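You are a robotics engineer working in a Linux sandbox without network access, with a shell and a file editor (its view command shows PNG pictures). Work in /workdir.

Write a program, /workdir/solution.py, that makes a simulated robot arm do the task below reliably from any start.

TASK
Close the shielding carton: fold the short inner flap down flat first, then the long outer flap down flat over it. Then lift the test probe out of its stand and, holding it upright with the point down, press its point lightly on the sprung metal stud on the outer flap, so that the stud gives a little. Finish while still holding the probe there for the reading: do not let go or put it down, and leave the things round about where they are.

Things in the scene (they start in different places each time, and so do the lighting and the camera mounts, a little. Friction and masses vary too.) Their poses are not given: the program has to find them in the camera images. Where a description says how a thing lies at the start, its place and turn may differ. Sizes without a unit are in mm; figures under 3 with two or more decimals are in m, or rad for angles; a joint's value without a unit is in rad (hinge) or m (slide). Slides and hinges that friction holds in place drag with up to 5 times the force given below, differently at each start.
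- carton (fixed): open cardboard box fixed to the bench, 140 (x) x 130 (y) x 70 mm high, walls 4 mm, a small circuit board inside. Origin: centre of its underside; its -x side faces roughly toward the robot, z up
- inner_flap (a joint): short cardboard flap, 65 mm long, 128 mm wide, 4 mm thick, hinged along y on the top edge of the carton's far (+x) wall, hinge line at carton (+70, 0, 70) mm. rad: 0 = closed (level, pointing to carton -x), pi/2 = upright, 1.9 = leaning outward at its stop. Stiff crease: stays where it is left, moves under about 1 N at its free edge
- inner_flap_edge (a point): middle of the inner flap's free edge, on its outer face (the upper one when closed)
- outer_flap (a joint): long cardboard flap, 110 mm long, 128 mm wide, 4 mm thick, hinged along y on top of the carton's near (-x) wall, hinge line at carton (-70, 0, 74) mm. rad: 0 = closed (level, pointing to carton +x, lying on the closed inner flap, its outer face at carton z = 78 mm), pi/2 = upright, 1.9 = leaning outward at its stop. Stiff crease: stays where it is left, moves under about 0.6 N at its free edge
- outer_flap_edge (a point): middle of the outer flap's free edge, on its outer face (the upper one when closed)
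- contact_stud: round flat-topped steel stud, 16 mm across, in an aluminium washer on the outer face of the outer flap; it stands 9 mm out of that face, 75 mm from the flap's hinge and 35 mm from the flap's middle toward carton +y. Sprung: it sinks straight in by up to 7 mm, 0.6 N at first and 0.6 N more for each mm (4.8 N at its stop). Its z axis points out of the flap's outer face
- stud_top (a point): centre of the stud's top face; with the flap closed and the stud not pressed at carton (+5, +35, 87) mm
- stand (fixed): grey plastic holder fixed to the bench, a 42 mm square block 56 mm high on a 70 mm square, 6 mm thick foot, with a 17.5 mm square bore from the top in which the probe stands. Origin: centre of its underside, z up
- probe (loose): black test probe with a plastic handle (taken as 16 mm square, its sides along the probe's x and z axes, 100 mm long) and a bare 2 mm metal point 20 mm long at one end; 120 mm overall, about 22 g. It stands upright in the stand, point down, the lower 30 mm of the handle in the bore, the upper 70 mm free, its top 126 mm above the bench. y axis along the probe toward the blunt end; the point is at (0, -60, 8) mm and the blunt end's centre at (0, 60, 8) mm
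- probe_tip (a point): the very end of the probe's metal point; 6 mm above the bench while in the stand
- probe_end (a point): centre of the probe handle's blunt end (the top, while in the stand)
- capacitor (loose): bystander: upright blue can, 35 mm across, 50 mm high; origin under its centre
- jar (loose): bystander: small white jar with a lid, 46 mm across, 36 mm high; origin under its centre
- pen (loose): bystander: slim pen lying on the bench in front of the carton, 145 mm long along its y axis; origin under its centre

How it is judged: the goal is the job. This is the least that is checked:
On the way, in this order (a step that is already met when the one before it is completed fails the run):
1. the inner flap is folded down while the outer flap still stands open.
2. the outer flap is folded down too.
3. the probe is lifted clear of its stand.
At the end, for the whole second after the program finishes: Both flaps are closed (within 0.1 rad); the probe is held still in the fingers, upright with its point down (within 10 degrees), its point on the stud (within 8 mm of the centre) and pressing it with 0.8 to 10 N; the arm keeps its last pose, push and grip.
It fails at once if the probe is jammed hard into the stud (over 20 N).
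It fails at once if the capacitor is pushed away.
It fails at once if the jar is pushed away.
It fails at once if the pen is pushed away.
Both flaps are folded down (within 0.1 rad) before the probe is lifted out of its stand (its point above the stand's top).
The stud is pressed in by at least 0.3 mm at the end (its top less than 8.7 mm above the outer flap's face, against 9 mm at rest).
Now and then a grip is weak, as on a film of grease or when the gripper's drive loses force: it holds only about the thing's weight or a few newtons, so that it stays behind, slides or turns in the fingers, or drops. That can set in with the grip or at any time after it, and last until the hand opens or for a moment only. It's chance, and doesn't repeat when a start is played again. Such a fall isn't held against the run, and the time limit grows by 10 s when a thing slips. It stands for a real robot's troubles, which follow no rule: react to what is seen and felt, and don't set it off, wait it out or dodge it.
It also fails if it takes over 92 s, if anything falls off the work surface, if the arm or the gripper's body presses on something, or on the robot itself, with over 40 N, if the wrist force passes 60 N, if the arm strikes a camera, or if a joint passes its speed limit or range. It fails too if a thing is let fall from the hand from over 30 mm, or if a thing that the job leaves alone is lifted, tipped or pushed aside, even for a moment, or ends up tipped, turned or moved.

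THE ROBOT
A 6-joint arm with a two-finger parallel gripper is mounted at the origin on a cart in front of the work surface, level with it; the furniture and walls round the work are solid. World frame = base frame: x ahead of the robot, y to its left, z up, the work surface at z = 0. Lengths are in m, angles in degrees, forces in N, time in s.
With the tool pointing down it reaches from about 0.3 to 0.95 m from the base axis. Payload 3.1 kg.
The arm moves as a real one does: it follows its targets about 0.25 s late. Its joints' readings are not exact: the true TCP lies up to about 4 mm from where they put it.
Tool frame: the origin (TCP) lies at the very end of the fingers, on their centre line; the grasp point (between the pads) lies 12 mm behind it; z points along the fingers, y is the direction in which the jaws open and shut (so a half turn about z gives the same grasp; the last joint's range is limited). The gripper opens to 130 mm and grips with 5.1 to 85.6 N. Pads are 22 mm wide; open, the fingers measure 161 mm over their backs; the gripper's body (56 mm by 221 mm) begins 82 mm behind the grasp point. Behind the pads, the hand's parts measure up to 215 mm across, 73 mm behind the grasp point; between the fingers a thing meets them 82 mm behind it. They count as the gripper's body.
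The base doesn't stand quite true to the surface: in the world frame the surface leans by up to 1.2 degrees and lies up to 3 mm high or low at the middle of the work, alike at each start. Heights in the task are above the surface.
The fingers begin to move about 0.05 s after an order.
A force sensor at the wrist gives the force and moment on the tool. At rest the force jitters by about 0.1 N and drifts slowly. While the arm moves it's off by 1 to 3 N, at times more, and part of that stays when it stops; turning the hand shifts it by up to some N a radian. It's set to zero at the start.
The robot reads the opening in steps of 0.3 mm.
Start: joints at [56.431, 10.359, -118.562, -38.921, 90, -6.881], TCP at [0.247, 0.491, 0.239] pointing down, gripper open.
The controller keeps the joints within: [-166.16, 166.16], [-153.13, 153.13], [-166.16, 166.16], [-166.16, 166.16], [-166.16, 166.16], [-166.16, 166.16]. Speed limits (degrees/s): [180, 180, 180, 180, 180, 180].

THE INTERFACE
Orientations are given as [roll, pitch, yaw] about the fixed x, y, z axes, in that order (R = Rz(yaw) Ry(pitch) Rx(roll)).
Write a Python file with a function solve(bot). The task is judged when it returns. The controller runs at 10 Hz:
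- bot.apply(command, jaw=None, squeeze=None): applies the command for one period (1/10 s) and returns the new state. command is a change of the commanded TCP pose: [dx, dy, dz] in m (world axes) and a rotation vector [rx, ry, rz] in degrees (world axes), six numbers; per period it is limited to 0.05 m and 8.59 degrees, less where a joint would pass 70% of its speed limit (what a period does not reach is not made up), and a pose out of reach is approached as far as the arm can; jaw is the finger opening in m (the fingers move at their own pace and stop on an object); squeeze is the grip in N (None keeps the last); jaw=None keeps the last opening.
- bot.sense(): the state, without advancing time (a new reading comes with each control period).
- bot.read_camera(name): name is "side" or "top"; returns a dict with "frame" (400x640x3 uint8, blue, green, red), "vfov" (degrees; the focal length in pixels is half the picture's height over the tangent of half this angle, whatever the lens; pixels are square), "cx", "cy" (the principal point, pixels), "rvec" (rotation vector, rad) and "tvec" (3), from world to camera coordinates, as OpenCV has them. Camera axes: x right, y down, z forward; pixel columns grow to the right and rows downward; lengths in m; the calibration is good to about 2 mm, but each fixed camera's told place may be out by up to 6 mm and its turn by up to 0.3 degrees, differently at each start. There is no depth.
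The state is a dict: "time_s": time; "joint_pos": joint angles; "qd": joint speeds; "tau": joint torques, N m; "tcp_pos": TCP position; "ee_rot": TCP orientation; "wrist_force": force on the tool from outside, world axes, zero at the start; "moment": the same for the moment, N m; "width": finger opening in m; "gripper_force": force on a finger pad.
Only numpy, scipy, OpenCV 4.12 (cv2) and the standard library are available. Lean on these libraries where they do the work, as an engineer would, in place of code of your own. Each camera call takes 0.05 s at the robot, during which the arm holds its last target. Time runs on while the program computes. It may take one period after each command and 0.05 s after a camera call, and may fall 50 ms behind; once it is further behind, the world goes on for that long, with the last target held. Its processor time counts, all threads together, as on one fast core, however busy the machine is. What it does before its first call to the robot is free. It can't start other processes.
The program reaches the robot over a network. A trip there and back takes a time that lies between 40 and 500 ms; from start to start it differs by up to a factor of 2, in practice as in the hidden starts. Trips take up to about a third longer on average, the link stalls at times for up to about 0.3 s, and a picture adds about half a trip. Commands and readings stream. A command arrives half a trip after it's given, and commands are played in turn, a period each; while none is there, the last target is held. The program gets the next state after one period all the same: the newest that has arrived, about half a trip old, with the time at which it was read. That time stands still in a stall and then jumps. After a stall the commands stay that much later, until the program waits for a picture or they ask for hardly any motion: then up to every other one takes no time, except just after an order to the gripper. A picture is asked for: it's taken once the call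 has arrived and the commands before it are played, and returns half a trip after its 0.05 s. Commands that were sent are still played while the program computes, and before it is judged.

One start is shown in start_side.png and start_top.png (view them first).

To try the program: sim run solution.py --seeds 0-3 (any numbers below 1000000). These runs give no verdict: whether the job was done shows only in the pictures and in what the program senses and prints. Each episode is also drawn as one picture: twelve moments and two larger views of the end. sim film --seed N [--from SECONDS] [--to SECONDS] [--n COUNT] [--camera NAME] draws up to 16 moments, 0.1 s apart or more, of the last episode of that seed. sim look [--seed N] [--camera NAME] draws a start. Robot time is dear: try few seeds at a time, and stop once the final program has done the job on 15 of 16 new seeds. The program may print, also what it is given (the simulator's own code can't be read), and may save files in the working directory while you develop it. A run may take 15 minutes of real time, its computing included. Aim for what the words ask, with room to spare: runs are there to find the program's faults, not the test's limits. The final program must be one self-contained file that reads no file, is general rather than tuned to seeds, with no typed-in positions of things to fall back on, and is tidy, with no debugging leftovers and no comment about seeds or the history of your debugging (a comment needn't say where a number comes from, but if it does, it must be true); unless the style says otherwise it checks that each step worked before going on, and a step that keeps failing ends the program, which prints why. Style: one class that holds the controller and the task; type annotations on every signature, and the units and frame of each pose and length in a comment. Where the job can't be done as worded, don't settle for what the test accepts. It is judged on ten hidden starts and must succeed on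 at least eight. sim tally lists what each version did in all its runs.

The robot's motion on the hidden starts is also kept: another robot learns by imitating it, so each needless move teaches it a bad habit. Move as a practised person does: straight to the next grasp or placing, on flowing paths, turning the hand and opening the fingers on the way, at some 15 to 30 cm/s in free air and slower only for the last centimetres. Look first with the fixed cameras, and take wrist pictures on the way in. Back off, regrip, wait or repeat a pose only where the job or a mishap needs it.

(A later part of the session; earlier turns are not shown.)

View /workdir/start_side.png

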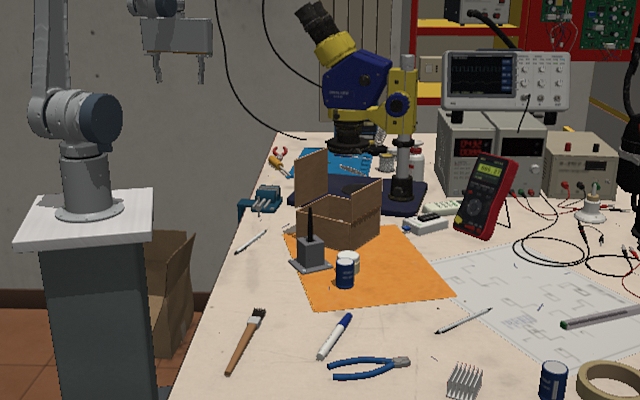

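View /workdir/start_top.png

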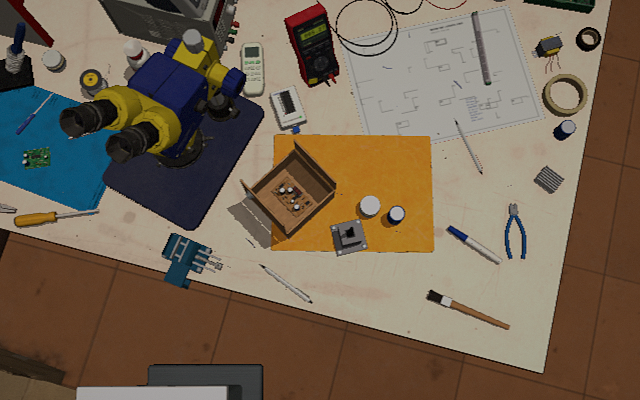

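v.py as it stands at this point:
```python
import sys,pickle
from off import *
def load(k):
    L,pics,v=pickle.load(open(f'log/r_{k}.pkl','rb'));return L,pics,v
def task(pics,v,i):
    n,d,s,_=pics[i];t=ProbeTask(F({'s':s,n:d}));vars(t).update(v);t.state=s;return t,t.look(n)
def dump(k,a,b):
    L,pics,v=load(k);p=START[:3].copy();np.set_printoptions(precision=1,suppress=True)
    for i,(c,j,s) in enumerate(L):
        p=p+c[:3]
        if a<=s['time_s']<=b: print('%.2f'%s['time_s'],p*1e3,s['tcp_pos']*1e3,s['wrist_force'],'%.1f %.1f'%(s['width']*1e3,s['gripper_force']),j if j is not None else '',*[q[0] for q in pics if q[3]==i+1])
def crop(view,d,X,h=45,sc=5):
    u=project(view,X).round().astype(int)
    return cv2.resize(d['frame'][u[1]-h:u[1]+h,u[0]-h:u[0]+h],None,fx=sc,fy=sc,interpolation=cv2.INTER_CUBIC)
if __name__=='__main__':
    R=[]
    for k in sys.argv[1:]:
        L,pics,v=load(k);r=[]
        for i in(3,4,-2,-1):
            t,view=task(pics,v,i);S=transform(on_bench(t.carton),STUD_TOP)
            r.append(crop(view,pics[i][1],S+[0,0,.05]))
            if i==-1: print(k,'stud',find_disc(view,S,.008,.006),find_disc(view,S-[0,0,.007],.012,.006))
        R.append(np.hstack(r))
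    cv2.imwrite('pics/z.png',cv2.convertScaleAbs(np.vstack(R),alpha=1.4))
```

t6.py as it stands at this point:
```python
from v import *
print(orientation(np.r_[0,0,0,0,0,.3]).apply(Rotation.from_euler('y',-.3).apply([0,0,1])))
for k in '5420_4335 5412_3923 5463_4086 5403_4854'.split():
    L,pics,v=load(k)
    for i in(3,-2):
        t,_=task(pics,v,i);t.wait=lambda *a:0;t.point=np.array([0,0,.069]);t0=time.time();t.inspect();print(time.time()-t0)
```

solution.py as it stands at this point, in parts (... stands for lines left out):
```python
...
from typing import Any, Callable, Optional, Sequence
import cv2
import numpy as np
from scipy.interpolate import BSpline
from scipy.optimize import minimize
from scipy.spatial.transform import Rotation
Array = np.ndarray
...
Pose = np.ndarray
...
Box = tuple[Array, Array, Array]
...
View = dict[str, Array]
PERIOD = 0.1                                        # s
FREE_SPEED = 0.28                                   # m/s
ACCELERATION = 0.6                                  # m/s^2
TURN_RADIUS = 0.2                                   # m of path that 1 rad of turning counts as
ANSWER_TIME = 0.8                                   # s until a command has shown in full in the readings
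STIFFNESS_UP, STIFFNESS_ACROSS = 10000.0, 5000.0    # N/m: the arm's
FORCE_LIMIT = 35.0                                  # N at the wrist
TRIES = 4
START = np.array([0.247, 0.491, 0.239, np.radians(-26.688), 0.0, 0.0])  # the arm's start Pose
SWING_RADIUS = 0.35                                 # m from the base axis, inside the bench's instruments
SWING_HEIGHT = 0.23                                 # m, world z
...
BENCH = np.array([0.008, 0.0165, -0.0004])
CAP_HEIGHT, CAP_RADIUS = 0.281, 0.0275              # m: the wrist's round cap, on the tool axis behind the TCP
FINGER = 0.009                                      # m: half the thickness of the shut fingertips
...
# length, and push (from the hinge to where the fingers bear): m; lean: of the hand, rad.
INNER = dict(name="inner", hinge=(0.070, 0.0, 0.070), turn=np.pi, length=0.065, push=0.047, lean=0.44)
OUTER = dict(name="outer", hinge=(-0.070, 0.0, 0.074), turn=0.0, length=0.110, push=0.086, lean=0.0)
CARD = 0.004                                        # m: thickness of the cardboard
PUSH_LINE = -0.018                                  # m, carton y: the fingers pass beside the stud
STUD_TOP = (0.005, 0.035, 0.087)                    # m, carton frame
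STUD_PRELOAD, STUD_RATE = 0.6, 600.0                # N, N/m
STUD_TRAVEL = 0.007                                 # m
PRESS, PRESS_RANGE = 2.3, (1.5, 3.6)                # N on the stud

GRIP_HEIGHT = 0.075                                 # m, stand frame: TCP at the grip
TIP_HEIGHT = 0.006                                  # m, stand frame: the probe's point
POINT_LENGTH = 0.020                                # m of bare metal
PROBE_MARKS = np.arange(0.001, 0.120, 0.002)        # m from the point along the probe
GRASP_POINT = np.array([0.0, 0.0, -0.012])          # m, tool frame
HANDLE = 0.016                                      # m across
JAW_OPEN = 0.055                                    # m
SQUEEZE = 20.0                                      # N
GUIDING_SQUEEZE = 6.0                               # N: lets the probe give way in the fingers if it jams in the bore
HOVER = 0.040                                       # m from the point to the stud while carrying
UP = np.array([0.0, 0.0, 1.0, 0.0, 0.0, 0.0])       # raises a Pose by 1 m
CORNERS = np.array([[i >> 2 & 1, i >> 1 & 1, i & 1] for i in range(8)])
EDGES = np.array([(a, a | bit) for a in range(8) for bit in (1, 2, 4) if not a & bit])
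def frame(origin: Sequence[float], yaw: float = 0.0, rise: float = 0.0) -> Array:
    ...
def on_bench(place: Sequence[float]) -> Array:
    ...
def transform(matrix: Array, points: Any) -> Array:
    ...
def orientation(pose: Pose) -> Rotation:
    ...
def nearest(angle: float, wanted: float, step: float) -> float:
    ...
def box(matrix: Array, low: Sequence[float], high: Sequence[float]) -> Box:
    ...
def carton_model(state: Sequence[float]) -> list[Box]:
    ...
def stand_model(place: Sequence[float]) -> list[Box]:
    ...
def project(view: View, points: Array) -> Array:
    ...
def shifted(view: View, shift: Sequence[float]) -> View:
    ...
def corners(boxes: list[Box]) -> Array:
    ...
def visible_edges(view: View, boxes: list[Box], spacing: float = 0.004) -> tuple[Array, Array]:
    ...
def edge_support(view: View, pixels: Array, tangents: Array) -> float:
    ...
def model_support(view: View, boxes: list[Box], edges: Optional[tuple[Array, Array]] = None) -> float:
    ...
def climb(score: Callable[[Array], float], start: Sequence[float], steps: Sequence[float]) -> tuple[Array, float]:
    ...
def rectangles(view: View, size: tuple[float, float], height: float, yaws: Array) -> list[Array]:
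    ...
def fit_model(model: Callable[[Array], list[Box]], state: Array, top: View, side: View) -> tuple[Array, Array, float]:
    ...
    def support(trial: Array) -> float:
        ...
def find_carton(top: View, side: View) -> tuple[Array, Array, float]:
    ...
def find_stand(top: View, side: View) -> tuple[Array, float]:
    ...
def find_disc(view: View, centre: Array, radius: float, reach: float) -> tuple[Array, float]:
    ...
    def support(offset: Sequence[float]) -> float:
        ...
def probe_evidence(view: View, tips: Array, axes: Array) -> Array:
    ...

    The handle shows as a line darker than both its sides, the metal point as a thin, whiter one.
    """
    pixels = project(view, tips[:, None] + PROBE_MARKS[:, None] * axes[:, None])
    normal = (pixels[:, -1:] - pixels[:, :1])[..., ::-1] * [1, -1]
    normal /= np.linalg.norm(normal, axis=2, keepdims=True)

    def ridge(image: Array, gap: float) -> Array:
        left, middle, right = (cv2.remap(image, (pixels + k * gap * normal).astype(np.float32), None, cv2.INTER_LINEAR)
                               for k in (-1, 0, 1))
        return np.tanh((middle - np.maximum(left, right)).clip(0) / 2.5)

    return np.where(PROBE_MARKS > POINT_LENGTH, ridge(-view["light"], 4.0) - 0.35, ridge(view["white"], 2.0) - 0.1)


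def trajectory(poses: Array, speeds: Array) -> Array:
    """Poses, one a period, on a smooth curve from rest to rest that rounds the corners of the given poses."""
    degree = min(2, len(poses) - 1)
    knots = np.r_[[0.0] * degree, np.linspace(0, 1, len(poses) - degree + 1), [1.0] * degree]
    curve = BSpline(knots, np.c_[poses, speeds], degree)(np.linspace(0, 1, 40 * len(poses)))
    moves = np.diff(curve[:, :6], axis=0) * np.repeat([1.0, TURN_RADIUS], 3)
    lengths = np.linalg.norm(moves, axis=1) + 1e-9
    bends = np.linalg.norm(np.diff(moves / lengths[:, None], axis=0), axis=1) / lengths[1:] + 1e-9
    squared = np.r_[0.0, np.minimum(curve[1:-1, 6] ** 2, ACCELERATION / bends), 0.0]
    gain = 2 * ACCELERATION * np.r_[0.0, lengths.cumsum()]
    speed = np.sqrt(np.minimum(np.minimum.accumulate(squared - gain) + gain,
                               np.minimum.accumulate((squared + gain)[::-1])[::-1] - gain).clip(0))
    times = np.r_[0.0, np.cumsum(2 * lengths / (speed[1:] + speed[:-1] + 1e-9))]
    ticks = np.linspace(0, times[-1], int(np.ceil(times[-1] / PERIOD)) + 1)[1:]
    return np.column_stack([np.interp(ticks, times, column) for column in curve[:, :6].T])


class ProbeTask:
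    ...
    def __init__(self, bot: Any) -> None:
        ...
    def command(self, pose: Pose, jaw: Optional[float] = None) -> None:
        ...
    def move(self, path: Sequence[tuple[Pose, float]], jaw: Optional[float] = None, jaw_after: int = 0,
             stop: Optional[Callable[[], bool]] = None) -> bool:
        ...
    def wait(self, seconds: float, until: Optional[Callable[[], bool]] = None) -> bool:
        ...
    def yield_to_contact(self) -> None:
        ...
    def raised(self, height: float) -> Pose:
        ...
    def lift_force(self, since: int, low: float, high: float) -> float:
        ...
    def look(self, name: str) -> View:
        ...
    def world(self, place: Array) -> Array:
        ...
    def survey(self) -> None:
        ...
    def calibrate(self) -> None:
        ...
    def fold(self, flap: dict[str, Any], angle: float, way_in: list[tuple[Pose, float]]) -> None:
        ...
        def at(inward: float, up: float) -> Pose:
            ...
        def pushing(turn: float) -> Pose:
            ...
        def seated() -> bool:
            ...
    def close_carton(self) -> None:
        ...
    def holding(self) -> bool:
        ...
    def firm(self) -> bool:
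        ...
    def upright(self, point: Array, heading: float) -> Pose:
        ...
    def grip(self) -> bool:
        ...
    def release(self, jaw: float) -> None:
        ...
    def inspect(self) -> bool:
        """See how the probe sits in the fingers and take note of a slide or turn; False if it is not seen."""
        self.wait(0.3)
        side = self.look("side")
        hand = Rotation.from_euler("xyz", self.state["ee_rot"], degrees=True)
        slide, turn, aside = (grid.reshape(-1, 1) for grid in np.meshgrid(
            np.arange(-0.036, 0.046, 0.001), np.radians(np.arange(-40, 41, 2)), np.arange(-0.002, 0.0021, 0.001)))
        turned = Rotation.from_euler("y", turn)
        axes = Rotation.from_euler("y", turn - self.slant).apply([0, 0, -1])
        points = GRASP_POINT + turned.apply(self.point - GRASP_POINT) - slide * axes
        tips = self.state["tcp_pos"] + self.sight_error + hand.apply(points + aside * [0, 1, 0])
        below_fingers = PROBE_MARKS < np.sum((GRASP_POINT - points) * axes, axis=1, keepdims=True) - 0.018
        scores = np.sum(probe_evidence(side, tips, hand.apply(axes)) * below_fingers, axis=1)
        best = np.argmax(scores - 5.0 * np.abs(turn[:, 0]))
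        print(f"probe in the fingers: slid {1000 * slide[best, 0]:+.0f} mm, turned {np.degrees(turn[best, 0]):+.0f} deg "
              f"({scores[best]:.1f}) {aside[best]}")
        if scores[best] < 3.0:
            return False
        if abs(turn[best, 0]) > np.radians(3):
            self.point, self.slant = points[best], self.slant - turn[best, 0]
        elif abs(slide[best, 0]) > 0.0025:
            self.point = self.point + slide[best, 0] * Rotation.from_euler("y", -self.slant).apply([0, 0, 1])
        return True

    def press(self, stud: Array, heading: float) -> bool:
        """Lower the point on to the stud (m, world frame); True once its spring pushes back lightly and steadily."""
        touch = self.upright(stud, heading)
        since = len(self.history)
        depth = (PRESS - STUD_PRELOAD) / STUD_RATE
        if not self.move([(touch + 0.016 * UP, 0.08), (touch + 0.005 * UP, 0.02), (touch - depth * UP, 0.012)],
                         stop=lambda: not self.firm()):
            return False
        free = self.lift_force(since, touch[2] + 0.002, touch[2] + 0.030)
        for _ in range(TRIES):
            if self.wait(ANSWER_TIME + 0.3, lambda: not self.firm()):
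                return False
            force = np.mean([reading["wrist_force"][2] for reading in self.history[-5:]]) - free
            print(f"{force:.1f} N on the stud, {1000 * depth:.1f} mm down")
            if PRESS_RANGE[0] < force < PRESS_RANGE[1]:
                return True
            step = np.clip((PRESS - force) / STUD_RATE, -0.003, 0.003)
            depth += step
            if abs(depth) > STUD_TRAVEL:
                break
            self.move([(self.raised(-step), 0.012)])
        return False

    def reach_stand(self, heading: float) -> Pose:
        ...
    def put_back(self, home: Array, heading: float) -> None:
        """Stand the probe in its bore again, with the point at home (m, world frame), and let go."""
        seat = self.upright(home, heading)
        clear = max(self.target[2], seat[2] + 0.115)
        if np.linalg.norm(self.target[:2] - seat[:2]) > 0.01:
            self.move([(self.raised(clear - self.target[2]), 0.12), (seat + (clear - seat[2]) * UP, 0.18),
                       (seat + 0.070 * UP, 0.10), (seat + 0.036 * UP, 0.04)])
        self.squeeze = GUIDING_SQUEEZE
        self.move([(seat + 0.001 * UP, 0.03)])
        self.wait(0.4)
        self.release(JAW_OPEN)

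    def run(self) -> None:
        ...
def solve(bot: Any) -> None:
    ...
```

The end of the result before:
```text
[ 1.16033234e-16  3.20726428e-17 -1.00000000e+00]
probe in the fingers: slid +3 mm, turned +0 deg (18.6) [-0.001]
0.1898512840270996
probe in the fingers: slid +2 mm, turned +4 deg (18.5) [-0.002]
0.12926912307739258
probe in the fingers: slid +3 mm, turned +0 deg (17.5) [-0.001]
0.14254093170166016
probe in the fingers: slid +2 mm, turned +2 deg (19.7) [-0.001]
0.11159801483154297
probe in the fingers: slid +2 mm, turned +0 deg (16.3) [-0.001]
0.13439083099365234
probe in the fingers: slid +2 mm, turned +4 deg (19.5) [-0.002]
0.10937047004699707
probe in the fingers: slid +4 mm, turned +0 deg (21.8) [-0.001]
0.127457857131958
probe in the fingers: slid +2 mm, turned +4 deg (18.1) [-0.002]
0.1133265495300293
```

```bash
cd /workdir; cat > t7.py <<'E'
from v import *
np.set_printoptions(precision=1,suppress=True,linewidth=220)
d=np.arange(-8,34,2)/1e3;print(d*1e3)
for k in '5420_4335 5412_3923 5463_4086 5403_4854'.split():
    L,pics,v=load(k)
    for i in(3,):
        t,w=task(pics,v,i);X=t.state['tcp_pos']+t.sight_error-[0,0,.069]+d[:,None]*[0,0,1]
        u=project(w,X).astype(np.float32)
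        for nm,sg,f in(('light',-1,4),('white',1,2)):
            r=[];us=[]
            for o in np.arange(-2,2.01,.25):
                a,m,b=(cv2.remap(sg*w[nm],(u+np.float32([o+j*f,0]))[None],None,1)[0] for j in(-1,0,1));r.append(m-np.maximum(a,b))
            r=np.array(r);j=r.clip(0).sum(1).argmax();print(nm,j*.25-2,r[j])
E
python3 t7.py
```

```text
[-8. -6. -4. -2.  0.  2.  4.  6.  8. 10. 12. 14. 16. 18. 20. 22. 24. 26. 28. 30. 32.]
light -0.25 [-0.  -0.1 -0.   0.   0.1 -0.9 -3.1 -4.6 -4.7 -3.2 -1.   0.7  2.   5.1  8.1  7.3  6.9  7.8  8.2  8.7  8.7]
white -0.25 [ 0.  -0.1 -0.1 -0.  -0.1  1.2  3.8  4.9  4.7  5.3  5.3  4.7  3.4 -0.7 -4.5 -6.4 -6.1 -6.  -6.3 -5.5 -5.2]
light -0.25 [-0.  -0.1 -0.   0.  -0.8 -3.4 -3.1 -0.9 -0.1 -0.   0.1  0.3  1.4  3.5  6.5  7.   7.1  7.5  7.7  7.8  7.5]
white -0.25 [-0.1 -0.1 -0.1 -0.1  0.8  3.3  4.9  5.   4.9  4.7  4.7  4.4  3.3  0.7 -3.2 -3.8 -3.9 -4.1 -3.9 -3.9 -5.7]
light -0.25 [-0.   0.  -0.  -0.   0.  -0.4 -0.1 -0.1 -0.5 -0.6 -0.7 -0.2  1.5  3.5  6.1  7.9  8.1  7.2  5.5  5.8  7. ]
white -0.25 [-0.  -0.   0.   0.  -0.  -0.3  3.   5.3  5.9  6.   6.   5.3  3.9  1.5 -2.1 -4.3 -3.8 -4.2 -4.5 -5.  -4.7]
light -0.5 [-0.2  0.  -0.1 -1.7 -2.8 -2.6 -2.6 -2.7 -2.7 -2.6 -2.3 -1.5  0.6  6.6  8.   8.5  8.5  8.3  7.9  6.9  6.5]
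white -0.5 [-0.  -0.1  0.2  2.2  3.2  3.1  3.1  3.3  3.4  3.2  2.8  2.  -0.6 -6.4 -6.9 -5.5 -4.5 -3.9 -3.6 -4.2 -4.3]
```

```bash
cd /workdir; python3 - <<'E'
s=open('solution.py').read()
s=s.replace("POINT_LENGTH = 0.020                                # m of bare metal","POINT_LENGTH = 0.017                                # m of bare metal that show in the pictures")
s=s.replace("scores - 5.0 * np.abs","scores - 10.0 * np.abs").replace("np.radians(3):","np.radians(5):").replace(" {aside[best]}","")
open('solution.py','w').write(s)
w=open('wrap.txt').read()
w=w.replace("        st=s.b.apply(c,jaw=jaw,squeeze=squeeze);","""        if MODE and s.t is None and s.L and abs(s.L[-1][2]['width']-.016)<.002 and s.L[-1][2]['gripper_force']>15: s.t=len(s.L);s.on=True;s.at=_AT()
        k=len(s.L)-s.t if s.t else -1
        if MODE=='drop' and k==s.at: jaw=.03;print('EMULATED DROP',k)
        if MODE=='drop' and k==s.at+3: jaw=0.
        if MODE=='slide' and k==s.at: jaw=.0175;print('EMULATED SLIDE',k)
        if MODE=='slide' and k==s.at+1: jaw=0.
        if s.t and jaw: s.on=False
        st=s.b.apply(c,jaw=jaw,squeeze=squeeze)
        if MODE=='weak' and k>=s.at and s.on: st=dict(st,gripper_force=4.)
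        s.last=st;""").replace("s.t=None","s.t=None;s.at=99;s.on=False").replace("def sense(s): return s.b.sense()","def sense(s): return dict(s.b.sense(),gripper_force=4.) if MODE=='weak' and s.on and len(s.L)-s.t>s.at else s.b.sense()")
open('wrap.txt','w').write(w)
E
cat > r.sh <<'E'
(cat solution.py; echo "MODE='$2'"; echo "_AT=lambda:int(np.random.default_rng().integers(${3:-15},${4:-16}))"; cat wrap.txt) > dev.py; sim run dev.py --seeds $1 | grep -v drawn
E
python3 t6.py | grep probe; bash r.sh 4-7 weak 15 40
```

```text
probe in the fingers: slid +1 mm, turned +0 deg (18.7)
probe in the fingers: slid +0 mm, turned +4 deg (18.6)
probe in the fingers: slid +1 mm, turned +0 deg (17.6)
probe in the fingers: slid +0 mm, turned +2 deg (19.6)
probe in the fingers: slid +0 mm, turned +0 deg (16.4)
probe in the fingers: slid -2 mm, turned +0 deg (19.1)
probe in the fingers: slid +4 mm, turned +2 deg (21.9)
probe in the fingers: slid +0 mm, turned +4 deg (17.7)
seed 4: ran (35.05 s, 0.56 s of it while the program computed)
  peaks (forces smoothed over 0.04 s; joint_speed as a share of its limit): {'wrist_N': 9.95, 'joint_speed': 0.35}
  printed:
    carton [ 0.5422 -0.3352 -0.7931  1.596   1.5916] (0.51), stand [ 0.4437 -0.4671  0.3113] (0.52)
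    inner flap closed, -0.6 mm
    outer flap closed, -0.5 mm
    top camera off by [-4.   1.6] mm (0.65)
    grip: 16.3 mm, 20.0 N, -0.3 N sideways
    probe in the fingers: slid -2 mm, turned +0 deg (19.4)
    the grip is weak: taking the probe afresh
    grip: 16.3 mm, 20.0 N, +0.1 N sideways
    probe in the fingers: slid -2 mm, turned +0 deg (19.6)
    1.6 N on the stud, 2.8 mm down
    done: the probe is held on the stud
    log 5422_4671 t=32.9
seed 5: ran (66.94 s, 0.78 s of it while the program computed)
  peaks (forces smoothed over 0.04 s; joint_speed as a share of its limit): {'wrist_N': 11.63, 'joint_speed': 0.3}
  printed:
    carton [ 0.5628 -0.2769 -1.038   1.6726  1.7101] (0.57), stand [ 0.419  -0.3525 -0.0213] (0.60)
    inner flap closed, -0.8 mm
    outer flap closed, -0.5 mm
    top camera off by [ 1.6 -0.1] mm (0.66)
    grip: 16.3 mm, 19.9 N, -0.4 N sideways
    probe in the fingers: slid +4 mm, turned +0 deg (15.3)
    the grip is weak: taking the probe afresh
    grip: 16.3 mm, 19.9 N, -0.2 N sideways
    probe in the fingers: slid +4 mm, turned +0 deg (13.9)
    0.4 N on the stud, 2.8 mm down
    1.2 N on the stud, 5.8 mm down
    the grip is weak: taking the probe afresh
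    grip: 16.3 mm, 19.9 N, +0.0 N sideways
    probe in the fingers: slid +4 mm, turned +0 deg (15.4)
    0.1 N on the stud, 2.8 mm down
    1.1 N on the stud, 5.8 mm down
    the grip is weak: taking the probe afresh
    grip: 16.3 mm, 19.9 N, -0.1 N sideways
    probe in the fingers: slid +4 mm, turned +0 deg (14.9)
    the grip is weak: taking the probe afresh
    stopped: the probe kept slipping
    log 5628_3525 t=64.5
seed 6: ran (36.69 s, 0.57 s of it while the program computed)
  peaks (forces smoothed over 0.04 s; joint_speed as a share of its limit): {'wrist_N': 14.13, 'joint_speed': 0.35}
  printed:
    carton [ 0.5625 -0.2641 -0.4163  1.7164  1.7401] (0.49), stand [ 0.5156 -0.4102  0.993 ] (0.46)
    inner flap closed, -0.7 mm
    outer flap closed, -0.6 mm
    top camera off by [3.6 0.4] mm (0.62)
    grip: 16.3 mm, 20.0 N, -1.1 N sideways
    probe in the fingers: slid +3 mm, turned +0 deg (7.9)
    the grip is weak: taking the probe afresh
    grip: 16.3 mm, 20.0 N, +0.5 N sideways
    probe in the fingers: slid +3 mm, turned +0 deg (7.3)
    0.2 N on the stud, 2.8 mm down
    2.3 N on the stud, 5.8 mm down
    done: the probe is held on the stud
    log 5625_4102 t=34.5
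seed 7: ran (32.12 s, 0.59 s of it while the program computed)
  peaks (forces smoothed over 0.04 s; joint_speed as a share of its limit): {'wrist_N': 17.32, 'joint_speed': 0.32}
  printed:
    carton [ 0.5349 -0.2383 -0.4864  1.4139  1.6115] (0.49), stand [ 0.4689 -0.3759  1.138 ] (0.57)
    inner flap closed, -0.2 mm
    outer flap closed, -0.4 mm
    top camera off by [3.3 1.7] mm (0.65)
    grip: 16.3 mm, 20.0 N, -0.9 N sideways
    probe in the fingers: slid -1 mm, turned +4 deg (11.8)
    the grip is weak: taking the probe afresh
    grip: 16.3 mm, 20.0 N, -0.1 N sideways
    probe in the fingers: slid -1 mm, turned +4 deg (11.6)
    1.8 N on the stud, 2.8 mm down
    done: the probe is held on the stud
    log 5349_3759 t=30.0
4 run
```

```bash
cd /workdir; cat > t8.py <<'E'
from v import *
R=[]
for k in '5422_4671 5628_3525 5625_4102 5349_3759'.split():
    L,pics,v=load(k);r=[]
    for i in(3,-2):
        t,w=task(pics,v,i);X=t.state['tcp_pos']+t.sight_error
        im=crop(w,pics[i][1],X-[0,0,.06],40,6);u0=project(w,X-[0,0,.06]).round()
        for P in (X,X-[0,0,.049],X-[0,0,.069],transform(on_bench(t.carton),STUD_TOP)):
            q=(project(w,P)-u0+40.5)*6;cv2.drawMarker(im,tuple(q.astype(int).tolist()),(0,0,255),0,16,1)
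        r.append(im)
    R.append(np.vstack(r))
cv2.imwrite('pics/z.png',cv2.convertScaleAbs(np.hstack(R),alpha=1.4))
E
python3 t8.py; python3 -c "
from v import *
dump('5422_4671',19.5,29)"
```

View /workdir/pics/z.png

```text
19.54 [ 557.6 -337.4  196.2] [ 486.  -424.2  191.5] [-1.2  2.9 -0.3] 16.3 20.0 
19.65 [ 566.9 -326.3  195.6] [ 503.2 -403.7  194.1] [-0.6  2.3 -0.1] 16.3 20.0 
19.75 [ 571.7 -320.5  195.2] [ 520.1 -383.2  195.3] [-1.3  2.1 -1.1] 16.3 20.0 
19.84 [ 574.3 -317.3  195. ] [ 535.7 -364.3  197. ] [-0.4  2.8  0.1] 16.3 20.0 
19.93 [ 574.3 -317.3  195. ] [ 548.3 -349.   197.7] [0.1 2.8 0. ] 16.3 20.0 
20.03 [ 574.3 -317.3  195. ] [ 558.9 -335.7  197.2] [0.5 2.9 0. ] 16.3 20.0 
20.15 [ 574.3 -317.3  195. ] [ 566.8 -325.9  196. ] [-0.1  3.   0.1] 16.3 20.0  side
20.75 [ 574.3 -317.3  192. ] [ 574.2 -317.2  194.5] [-0.6  2.3 -0.3] 16.3 20.0 
20.85 [ 574.3 -317.3  184.4] [ 574.2 -317.1  194.5] [-0.7  2.1 -0.2] 16.3 20.0 
20.93 [ 574.3 -317.3  176.8] [ 574.3 -317.   194.4] [-0.6  2.  -0.1] 16.3 20.0 
21.04 [ 574.3 -317.3  169.9] [ 574.4 -317.   193.3] [-1.5  2.6 -0.3] 16.3 20.0 
21.12 [ 574.3 -317.3  164.4] [ 575.4 -317.7  192. ] [-0.6  2.   0.5] 16.3 20.0 
21.23 [ 574.3 -317.3  160.8] [ 575.1 -317.5  186.1] [-0.7  2.3  0. ] 16.3 20.0 
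21.33 [ 574.3 -317.3  158.2] [ 574.8 -317.3  179.7] [-0.9  2.3 -0.5] 16.3 20.0 
21.43 [ 574.3 -317.3  156.2] [ 574.6 -317.1  173.8] [-0.5  2.5 -0.4] 16.3 20.0 
21.55 [ 574.3 -317.3  154.6] [ 574.4 -317.   166.9] [-0.9  2.3 -0.3] 16.3 20.0 
21.62 [ 574.3 -317.3  153.2] [ 574.4 -317.   164. ] [-0.8  2.2 -0.4] 16.3 20.0 
21.74 [ 574.3 -317.3  152.1] [ 574.4 -317.   159.9] [-0.8  2.4 -0.3] 16.3 20.0 
21.81 [ 574.3 -317.3  152.1] [ 574.4 -317.   158.2] [-0.8  2.2 -0. ] 16.3 20.0 
21.93 [ 574.3 -317.3  152.1] [ 574.4 -317.   155.5] [-0.7  2.1  0.2] 16.3 4.0 
22.02 [ 574.2 -317.5  155.1] [ 574.4 -317.   154.1] [-0.8  2.7  0.8] 16.3 4.0 
22.13 [ 572.2 -319.9  163.3] [ 574.5 -317.   153.1] [-1.1  2.4  1.1] 16.3 4.0 
22.24 [ 566.7 -326.6  171.3] [ 574.5 -317.   152.5] [-0.7  2.5  1.3] 16.3 4.0 
22.35 [ 559.6 -335.1  176.5] [ 574.5 -317.   152.5] [-0.7  2.5  1.3] 16.3 4.0 
22.45 [ 551.9 -344.4  180. ] [ 573.5 -316.4  153.1] [0.1 3.1 0.2] 16.3 4.0 
22.55 [ 543.8 -354.1  182.3] [ 570.9 -318.   157.6] [-0.3  2.7 -0.9] 16.3 4.0 
22.65 [ 535.4 -364.3  183.9] [ 567.5 -323.6  164.9] [-0.4  2.8 -0.2] 16.3 4.0 
22.75 [ 526.6 -374.8  184.8] [ 562.1 -331.1  171.2] [-1.1  2.8  0.4] 16.3 4.0 
22.82 [ 517.7 -385.6  185.3] [ 557.7 -336.8  174.5] [-1.   2.5  0.1] 16.3 4.0 
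22.95 [ 508.4 -396.8  185.4] [ 547.9 -349.4  179.5] [-0.2  2.5 -0.7] 16.3 4.0 
23.05 [ 498.9 -408.3  185.2] [ 540.4 -359.7  182.4] [-0.7  2.7  0.1] 16.3 4.0 
23.13 [ 489.1 -420.   184.6] [ 533.8 -368.6  184.4] [-0.4  2.5  0.1] 16.3 4.0 
23.24 [ 479.1 -432.   183.5] [ 524.1 -379.8  185. ] [-0.7  2.9  0.1] 16.3 4.0 
23.34 [ 469.1 -444.1  181.5] [ 514.7 -390.4  185. ] [-0.2  2.9 -0.5] 16.3 4.0 
23.45 [ 459.3 -456.   178.1] [ 504.3 -402.3  184.7] [-0.4  2.7 -0.1] 16.3 4.0 
23.53 [ 451.2 -465.7  172.4] [ 496.  -411.6  184.2] [-1.   3.1 -0.7] 16.3 4.0 
23.63 [ 447.8 -469.8  165.6] [ 486.  -423.1  184. ] [-0.5  2.8 -1.1] 16.3 4.0 
23.73 [ 447.5 -470.1  156.5] [ 476.5 -435.3  183.3] [0.  2.3 1. ] 16.3 4.0 
23.84 [ 447.5 -470.1  144.8] [ 466.2 -447.7  179.6] [-0.4  2.9  0.2] 16.3 4.0 
23.94 [ 447.5 -470.1  135. ] [ 457.2 -458.1  174.7] [-0.6  2.6 -0.5] 16.3 4.0 
24.03 [ 447.5 -470.1  126.7] [ 451.  -465.2  168.8] [-1.9  1.5  0.3] 16.3 4.0 
24.14 [ 447.5 -470.1  119.8] [ 449.  -467.9  159.9] [-0.1  2.9  0.1] 16.3 4.0 
24.25 [ 447.5 -470.1  114. ] [ 448.1 -468.9  149.5] [-0.3  2.8 -0.6] 16.3 4.0 
24.33 [ 447.5 -470.1  109.2] [ 448.3 -468.8  141.6] [-0.9  3.1 -0.5] 16.3 4.0 
24.45 [ 447.5 -470.1  106.4] [ 449.7 -467.7  131.5] [-0.3  2.9 -0.8] 16.3 4.0 
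24.55 [ 447.5 -470.1  104.4] [ 449.1 -468.3  124.1] [-0.4  3.1 -0.6] 16.3 4.0 
24.64 [ 447.5 -470.1  101.6] [ 448.7 -468.7  118.2] [-0.7  3.2 -0.3] 16.3 4.0 
24.74 [ 447.5 -470.1   98.8] [ 448.3 -469.   112.9] [-0.5  3.  -0.8] 16.3 4.0 
24.83 [ 447.5 -470.1   96. ] [ 448.  -469.3  109.3] [-0.6  2.8 -0.5] 16.3 4.0 
24.95 [ 447.5 -470.1   93.2] [ 447.8 -469.6  105.7] [-0.7  2.9 -0.5] 16.3 4.0 
25.03 [ 447.5 -470.1   90.3] [ 447.7 -469.7  103.3] [-0.6  2.7 -0.5] 16.3 4.0 
25.12 [ 447.5 -470.1   87.5] [ 447.6 -469.7  100.7] [-0.3  2.9 -0.1] 16.3 4.0 
25.23 [ 447.5 -470.1   84.7] [ 447.6 -469.7   97.6] [-0.4  3.3  0. ] 16.3 4.0 
25.33 [ 447.5 -470.1   81.9] [ 447.6 -469.7   94.7] [-0.5  2.9 -0.5] 16.3 4.0 
25.44 [ 447.5 -470.1   79.1] [ 447.5 -469.7   91.7] [-0.6  2.9 -0.5] 16.3 4.0 
25.53 [ 447.5 -470.1   76.3] [ 447.5 -469.7   89.1] [-0.6  2.5 -0.5] 16.3 4.0 
25.63 [ 447.5 -470.1   73.5] [ 447.5 -469.7   86.3] [-0.5  3.  -0.4] 16.3 4.0 
25.74 [ 447.5 -470.1   71.4] [ 447.5 -469.7   83.2] [-0.8  2.8 -0.3] 16.3 4.0 
25.85 [ 447.5 -470.1   71.4] [ 447.5 -469.7   80.2] [-0.4  2.7 -0.2] 16.3 4.0 
25.93 [ 447.5 -470.1   71.4] [ 447.5 -469.7   77.8] [-0.7  2.8 -0.1] 16.3 4.0 
25.98 [ 447.5 -470.1   71.4] [ 447.5 -469.7   76.5] [-0.6  3.   0.1] 16.3 4.0 
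26.14 [ 447.5 -470.1   71.4] [ 447.5 -469.7   73. ] [-0.3  3.2 -0.3] 16.3 4.0 
26.24 [ 447.5 -470.1   71.4] [ 447.5 -469.7   71.9] [-0.3  2.9 -0.2] 16.3 6.0 0.055
26.34 [ 447.5 -470.1   71.4] [ 447.5 -469.7   71.4] [-0.4  3.1 -0.3] 16.3 6.0 
26.44 [ 447.5 -470.1   71.4] [ 447.5 -469.7   71.2] [-0.5  2.7 -0.4] 18.6 0.0 
26.54 [ 447.5 -470.1   71.4] [ 447.5 -469.7   71.1] [-0.8  3.1 -0.1] 41.8 0.0 
26.64 [ 447.5 -470.1   71.4] [ 447.5 -469.7   71. ] [-0.9  2.9 -0.1] 53.5 0.0 
26.71 [ 447.5 -470.1   70.4] [ 447.5 -469.7   71. ] [-0.4  3.1 -0.1] 54.6 0.0 
26.85 [ 447.5 -470.1   70.4] [ 447.5 -469.7   71. ] [-0.6  3.2 -0.1] 54.8 0.0 
26.95 [ 447.5 -470.1   70.4] [ 447.5 -469.7   71. ] [-0.6  3.1  0.1] 55.1 0.0 
27.05 [ 447.5 -470.1   70.4] [ 447.5 -469.7   70.7] [-0.8  3.   0.1] 55.1 0.0 
27.12 [ 447.5 -470.1   70.4] [ 447.5 -469.7   70.5] [-0.5  3.1  0. ] 55.1 0.0 0.0
27.25 [ 447.5 -470.1   70.4] [ 447.5 -469.7   70.1] [-0.3  3.2  0.2] 55.1 0.0 
27.35 [ 447.5 -470.1   70.4] [ 447.5 -469.7   70. ] [-0.4  3.   0.3] 51.5 0.0 
27.44 [ 447.5 -470.1   70.4] [ 447.5 -469.7   70. ] [-0.7  3.   0.1] 29.6 0.0 
27.54 [ 447.5 -470.1   70.4] [ 447.5 -469.7   70. ] [-0.4  2.8  0.3] 16.3 20.0 
27.63 [ 447.5 -470.1   70.4] [ 447.5 -469.7   70. ] [-0.6  3.   0.3] 16.3 20.0 
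27.75 [ 447.5 -470.1   73.3] [ 447.5 -469.7   70. ] [-0.4  3.   0.2] 16.3 20.0 
27.81 [ 447.5 -470.1   78.3] [ 447.5 -469.7   70. ] [-0.5  2.8 -0.1] 16.3 20.0 
27.91 [ 447.5 -470.1   83.5] [ 447.5 -469.7   70. ] [-0.4  3.  -0. ] 16.3 20.0 
28.04 [ 447.5 -470.1   89.1] [ 447.5 -469.7   70. ] [-0.6  2.9  0.1] 16.3 20.0 
28.14 [ 447.5 -470.1   95.1] [ 447.3 -469.6   71. ] [ 2.9 -1.4 -2.8] 16.3 20.0 
28.24 [ 447.5 -470.1  102. ] [ 447.2 -469.6   74.4] [ 3.4 -2.5 -3.1] 16.3 20.0 
28.35 [ 447.5 -470.1  110.2] [ 447.2 -469.6   79.3] [ 3.2 -2.7 -2.8] 16.3 20.0 
28.45 [ 447.5 -470.1  120.8] [ 447.2 -469.5   84.4] [ 3.4 -1.7 -2.9] 16.3 20.0 
28.55 [ 447.5 -470.1  134.3] [ 447.1 -469.5   90.1] [ 2.9 -1.8 -2.7] 16.3 20.0 
28.64 [ 447.5 -470.1  150.9] [ 447.1 -469.5   96.1] [ 2.6 -1.7 -1.9] 16.3 20.0 
28.75 [ 447.5 -470.1  165.2] [ 446.1 -468.6  103.7] [-0.3  3.1 -1. ] 16.3 20.0 
28.84 [ 448.5 -468.9  174.2] [ 446.5 -468.4  113. ] [-0.6  3.1 -0.9] 16.3 20.0 
28.93 [ 453.6 -462.7  182.1] [ 447.  -469.   124.8] [-0.6  3.6  0. ] 16.3 20.0
```

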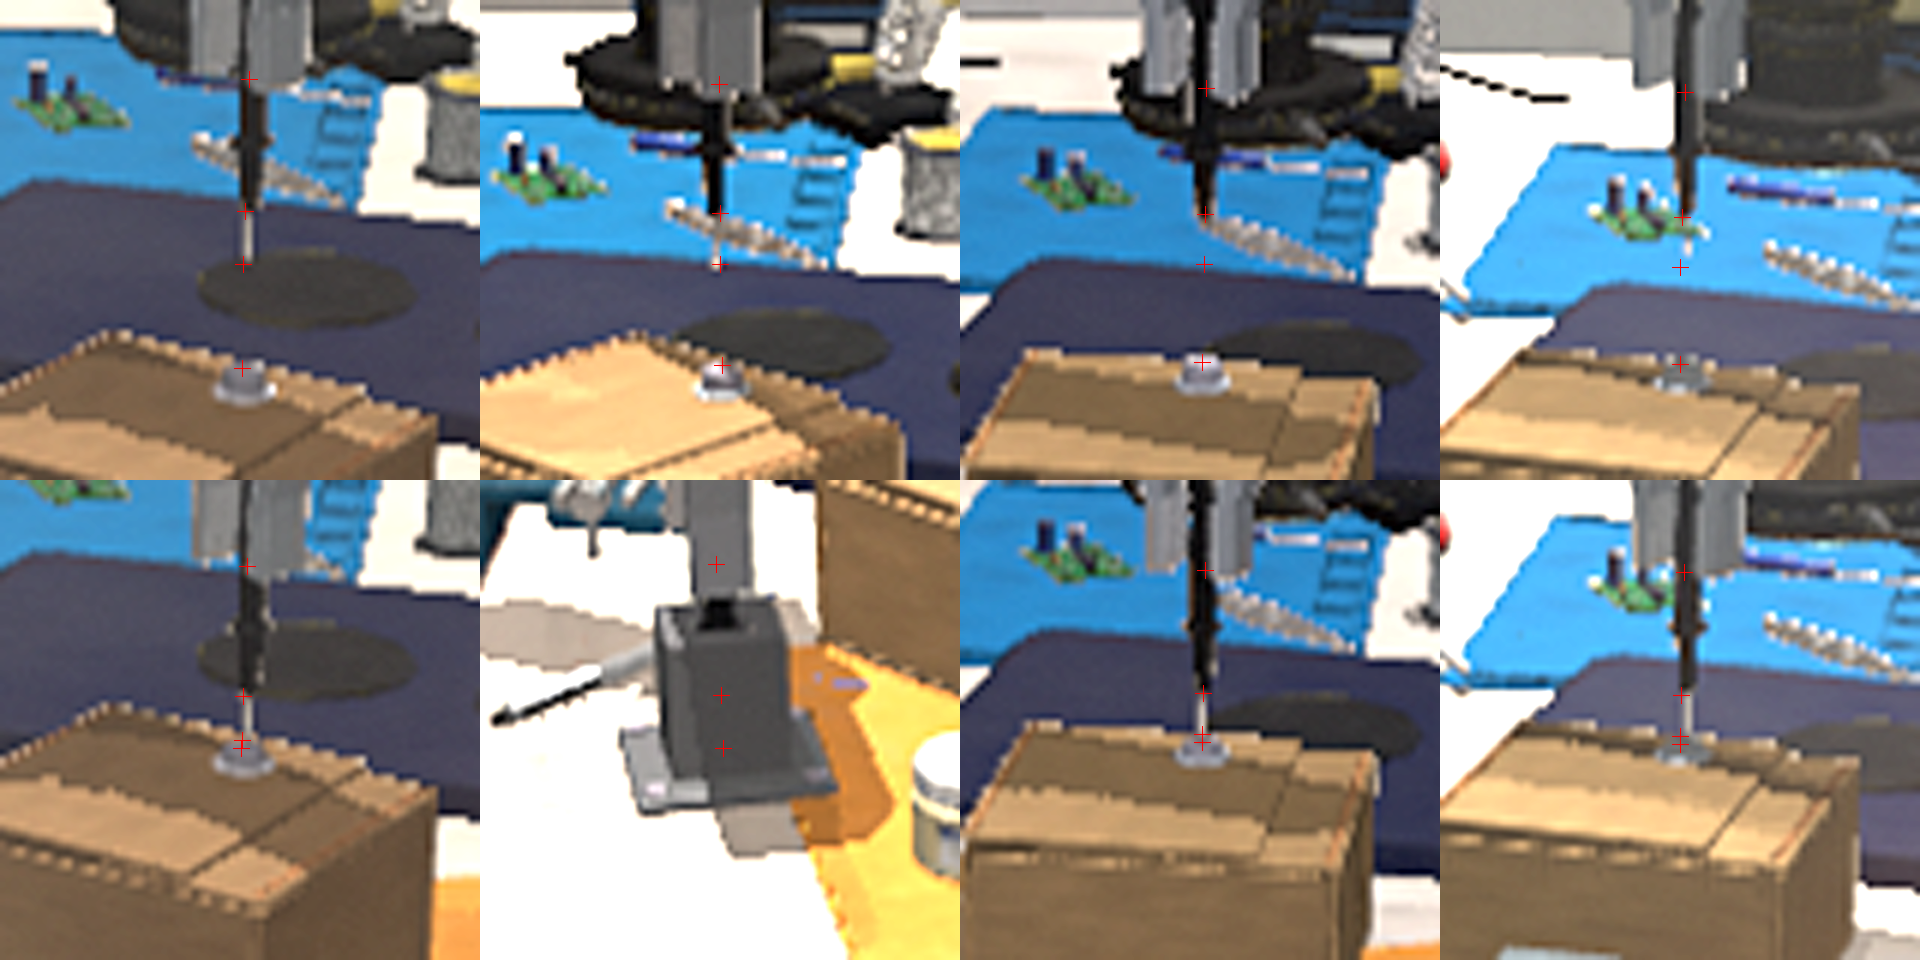

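```bash
cd /workdir; python3 - <<'E'
s=open('solution.py').read()
a=s.index('    def ridge(');b=s.index('def trajectory(')
s=s[:a]+'''    def across(image: Array, gap: float) -> tuple[Array, Array, Array]:
        left, middle, right = (cv2.remap(image, (pixels + k * gap * normal).astype(np.float32), None, cv2.INTER_LINEAR)
                               for k in (-1, 0, 1))
        return middle, np.minimum(left, right), np.maximum(left, right)

    middle, beside, _ = across(view["light"], 4.5)
    contrast = (beside - np.percentile(middle, 10, axis=1, keepdims=True)).clip(0.01)
    dark = (np.clip((beside - middle) / np.maximum(contrast, 1.5), 0, 1) - 0.45) * np.tanh(contrast / 1.5 + 0.3)
    middle, _, beside = across(view["white"], 2.0)
    return np.where(PROBE_MARKS > POINT_LENGTH, dark, 0.4 * np.tanh((middle - beside).clip(0) / 2.5) - 0.05)


'''+s[b:]
s=s.replace("POINT_LENGTH = 0.017                                # m of bare metal that show in the pictures","POINT_LENGTH = 0.020                                # m of bare metal")
s=s.replace("> 0.0025:","> 0.0045:")
s=s.replace('''            step = np.clip((PRESS - force) / STUD_RATE, -0.003, 0.003)
            depth += step
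            if abs(depth) > STUD_TRAVEL:
                break
''','''            step = np.clip((PRESS - force) / STUD_RATE, -0.003, 0.003)
            depth += step
''').replace("STUD_TRAVEL = 0.007                                 # m\n","")
s=s.replace('''self.move([(self.raised(clear - self.target[2]), 0.12), (seat''','''rise = clear - self.target[2]
            self.move([(self.raised(0.6 * rise), 0.12), (self.raised(rise), 0.18), (seat''')
open('solution.py','w').write(s)
E
cat > t6.py <<'E'
from v import *
for f in sorted(glob.glob('log/r_*')):
    L,pics,v=load(f[6:-4])
    for i in range(3,len(pics)):
        if pics[i][0]!='side' or pics[i][2]['tcp_pos'][2]<.14 or abs(pics[i][2]['width']-.016)>.003: continue
        t,_=task(pics,v,i);t.wait=lambda *a:0;t.point=np.array([0,0,.069]);t.slant=0;print(f[6:-4],i,end=' ');t.inspect()
E
python3 t6.py; bash r.sh 8-13 drop 14 34 | grep -E "seed|EMU|log|grip|stopped|peaks"
```

```text
5349_3759 3 probe in the fingers: slid +1 mm, turned +4 deg (8.6)
5349_3759 4 probe in the fingers: slid +1 mm, turned +4 deg (8.1)
5349_3759 5 probe in the fingers: slid -2 mm, turned +2 deg (12.5)
5403_4854 3 probe in the fingers: slid +4 mm, turned +0 deg (15.0)
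5403_4854 5 probe in the fingers: slid +0 mm, turned +0 deg (13.0)
5403_4854 7 probe in the fingers: slid +0 mm, turned +0 deg (12.9)
5412_3923 3 probe in the fingers: slid +3 mm, turned +0 deg (11.9)
5412_3923 5 probe in the fingers: slid +0 mm, turned +0 deg (12.8)
5412_3923 7 probe in the fingers: slid +0 mm, turned +0 deg (12.9)
5420_4335 3 probe in the fingers: slid +3 mm, turned +0 deg (12.2)
5420_4335 5 probe in the fingers: slid +0 mm, turned +0 deg (12.9)
5420_4335 7 probe in the fingers: slid +1 mm, turned +2 deg (13.1)
5422_4671 3 probe in the fingers: slid +0 mm, turned +0 deg (13.7)
5422_4671 4 probe in the fingers: slid -1 mm, turned +0 deg (13.8)
5422_4671 5 probe in the fingers: slid +0 mm, turned +4 deg (11.4)
5463_4086 3 probe in the fingers: slid +2 mm, turned +0 deg (10.4)
5463_4086 5 probe in the fingers: slid +0 mm, turned +0 deg (13.1)
5463_4086 7 probe in the fingers: slid -2 mm, turned +0 deg (13.0)
5625_4102 3 probe in the fingers: slid +3 mm, turned +0 deg (6.4)
5625_4102 4 probe in the fingers: slid +1 mm, turned +0 deg (6.1)
5625_4102 5 probe in the fingers: slid -1 mm, turned +0 deg (13.3)
5628_3525 3 probe in the fingers: slid +2 mm, turned +0 deg (10.9)
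5628_3525 4 probe in the fingers: slid +2 mm, turned +0 deg (10.4)
5628_3525 5 probe in the fingers: slid +2 mm, turned +0 deg (10.8)
5628_3525 6 probe in the fingers: slid +2 mm, turned +0 deg (10.4)
seed 8: ran (21.79 s, 0.62 s of it while the program computed)
  peaks (forces smoothed over 0.04 s; joint_speed as a share of its limit): {'wrist_N': 10.27, 'joint_speed': 0.3}
    grip: 16.3 mm, 20.0 N, -0.0 N sideways
    EMULATED DROP 22
    stopped: lost
    log 4817_4103 t=19.6
seed 9: ran (25.53 s, 0.28 s of it while the program computed)
  peaks (forces smoothed over 0.04 s; joint_speed as a share of its limit): {'wrist_N': 14.99, 'joint_speed': 0.37}
    grip: 16.6 mm, 19.5 N, +10.6 N sideways
    grip: 16.3 mm, 19.8 N, +1.3 N sideways
    EMULATED DROP 22
    stopped: lost
    log 5820_4098 t=23.6
seed 10: ran (21.42 s, 0.48 s of it while the program computed)
  peaks (forces smoothed over 0.04 s; joint_speed as a share of its limit): {'wrist_N': 17.11, 'joint_speed': 0.31}
    grip: 16.6 mm, 19.6 N, +4.1 N sideways
    EMULATED DROP 19
    stopped: lost
    log 5147_3971 t=19.0
seed 11: ran (20.01 s, 0.26 s of it while the program computed)
  peaks (forces smoothed over 0.04 s; joint_speed as a share of its limit): {'wrist_N': 7.9, 'joint_speed': 0.32}
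    grip: 16.3 mm, 19.9 N, -1.3 N sideways
    EMULATED DROP 16
    stopped: lost
    log 5426_3748 t=18.0
seed 12: ran (23.82 s, 0.29 s of it while the program computed)
  peaks (forces smoothed over 0.04 s; joint_speed as a share of its limit): {'wrist_N': 11.72, 'joint_speed': 0.31}
    grip: 16.3 mm, 20.0 N, +1.4 N sideways
    EMULATED DROP 18
    stopped: lost
    log 4945_4283 t=21.6
seed 13: ran (26.7 s, 0.43 s of it while the program computed)
  peaks (forces smoothed over 0.04 s; joint_speed as a share of its limit): {'wrist_N': 15.12, 'joint_speed': 0.36}
    grip: 16.3 mm, 20.0 N, -0.7 N sideways
    EMULATED DROP 30
    stopped: lost
    log 5846_3761 t=24.5
```

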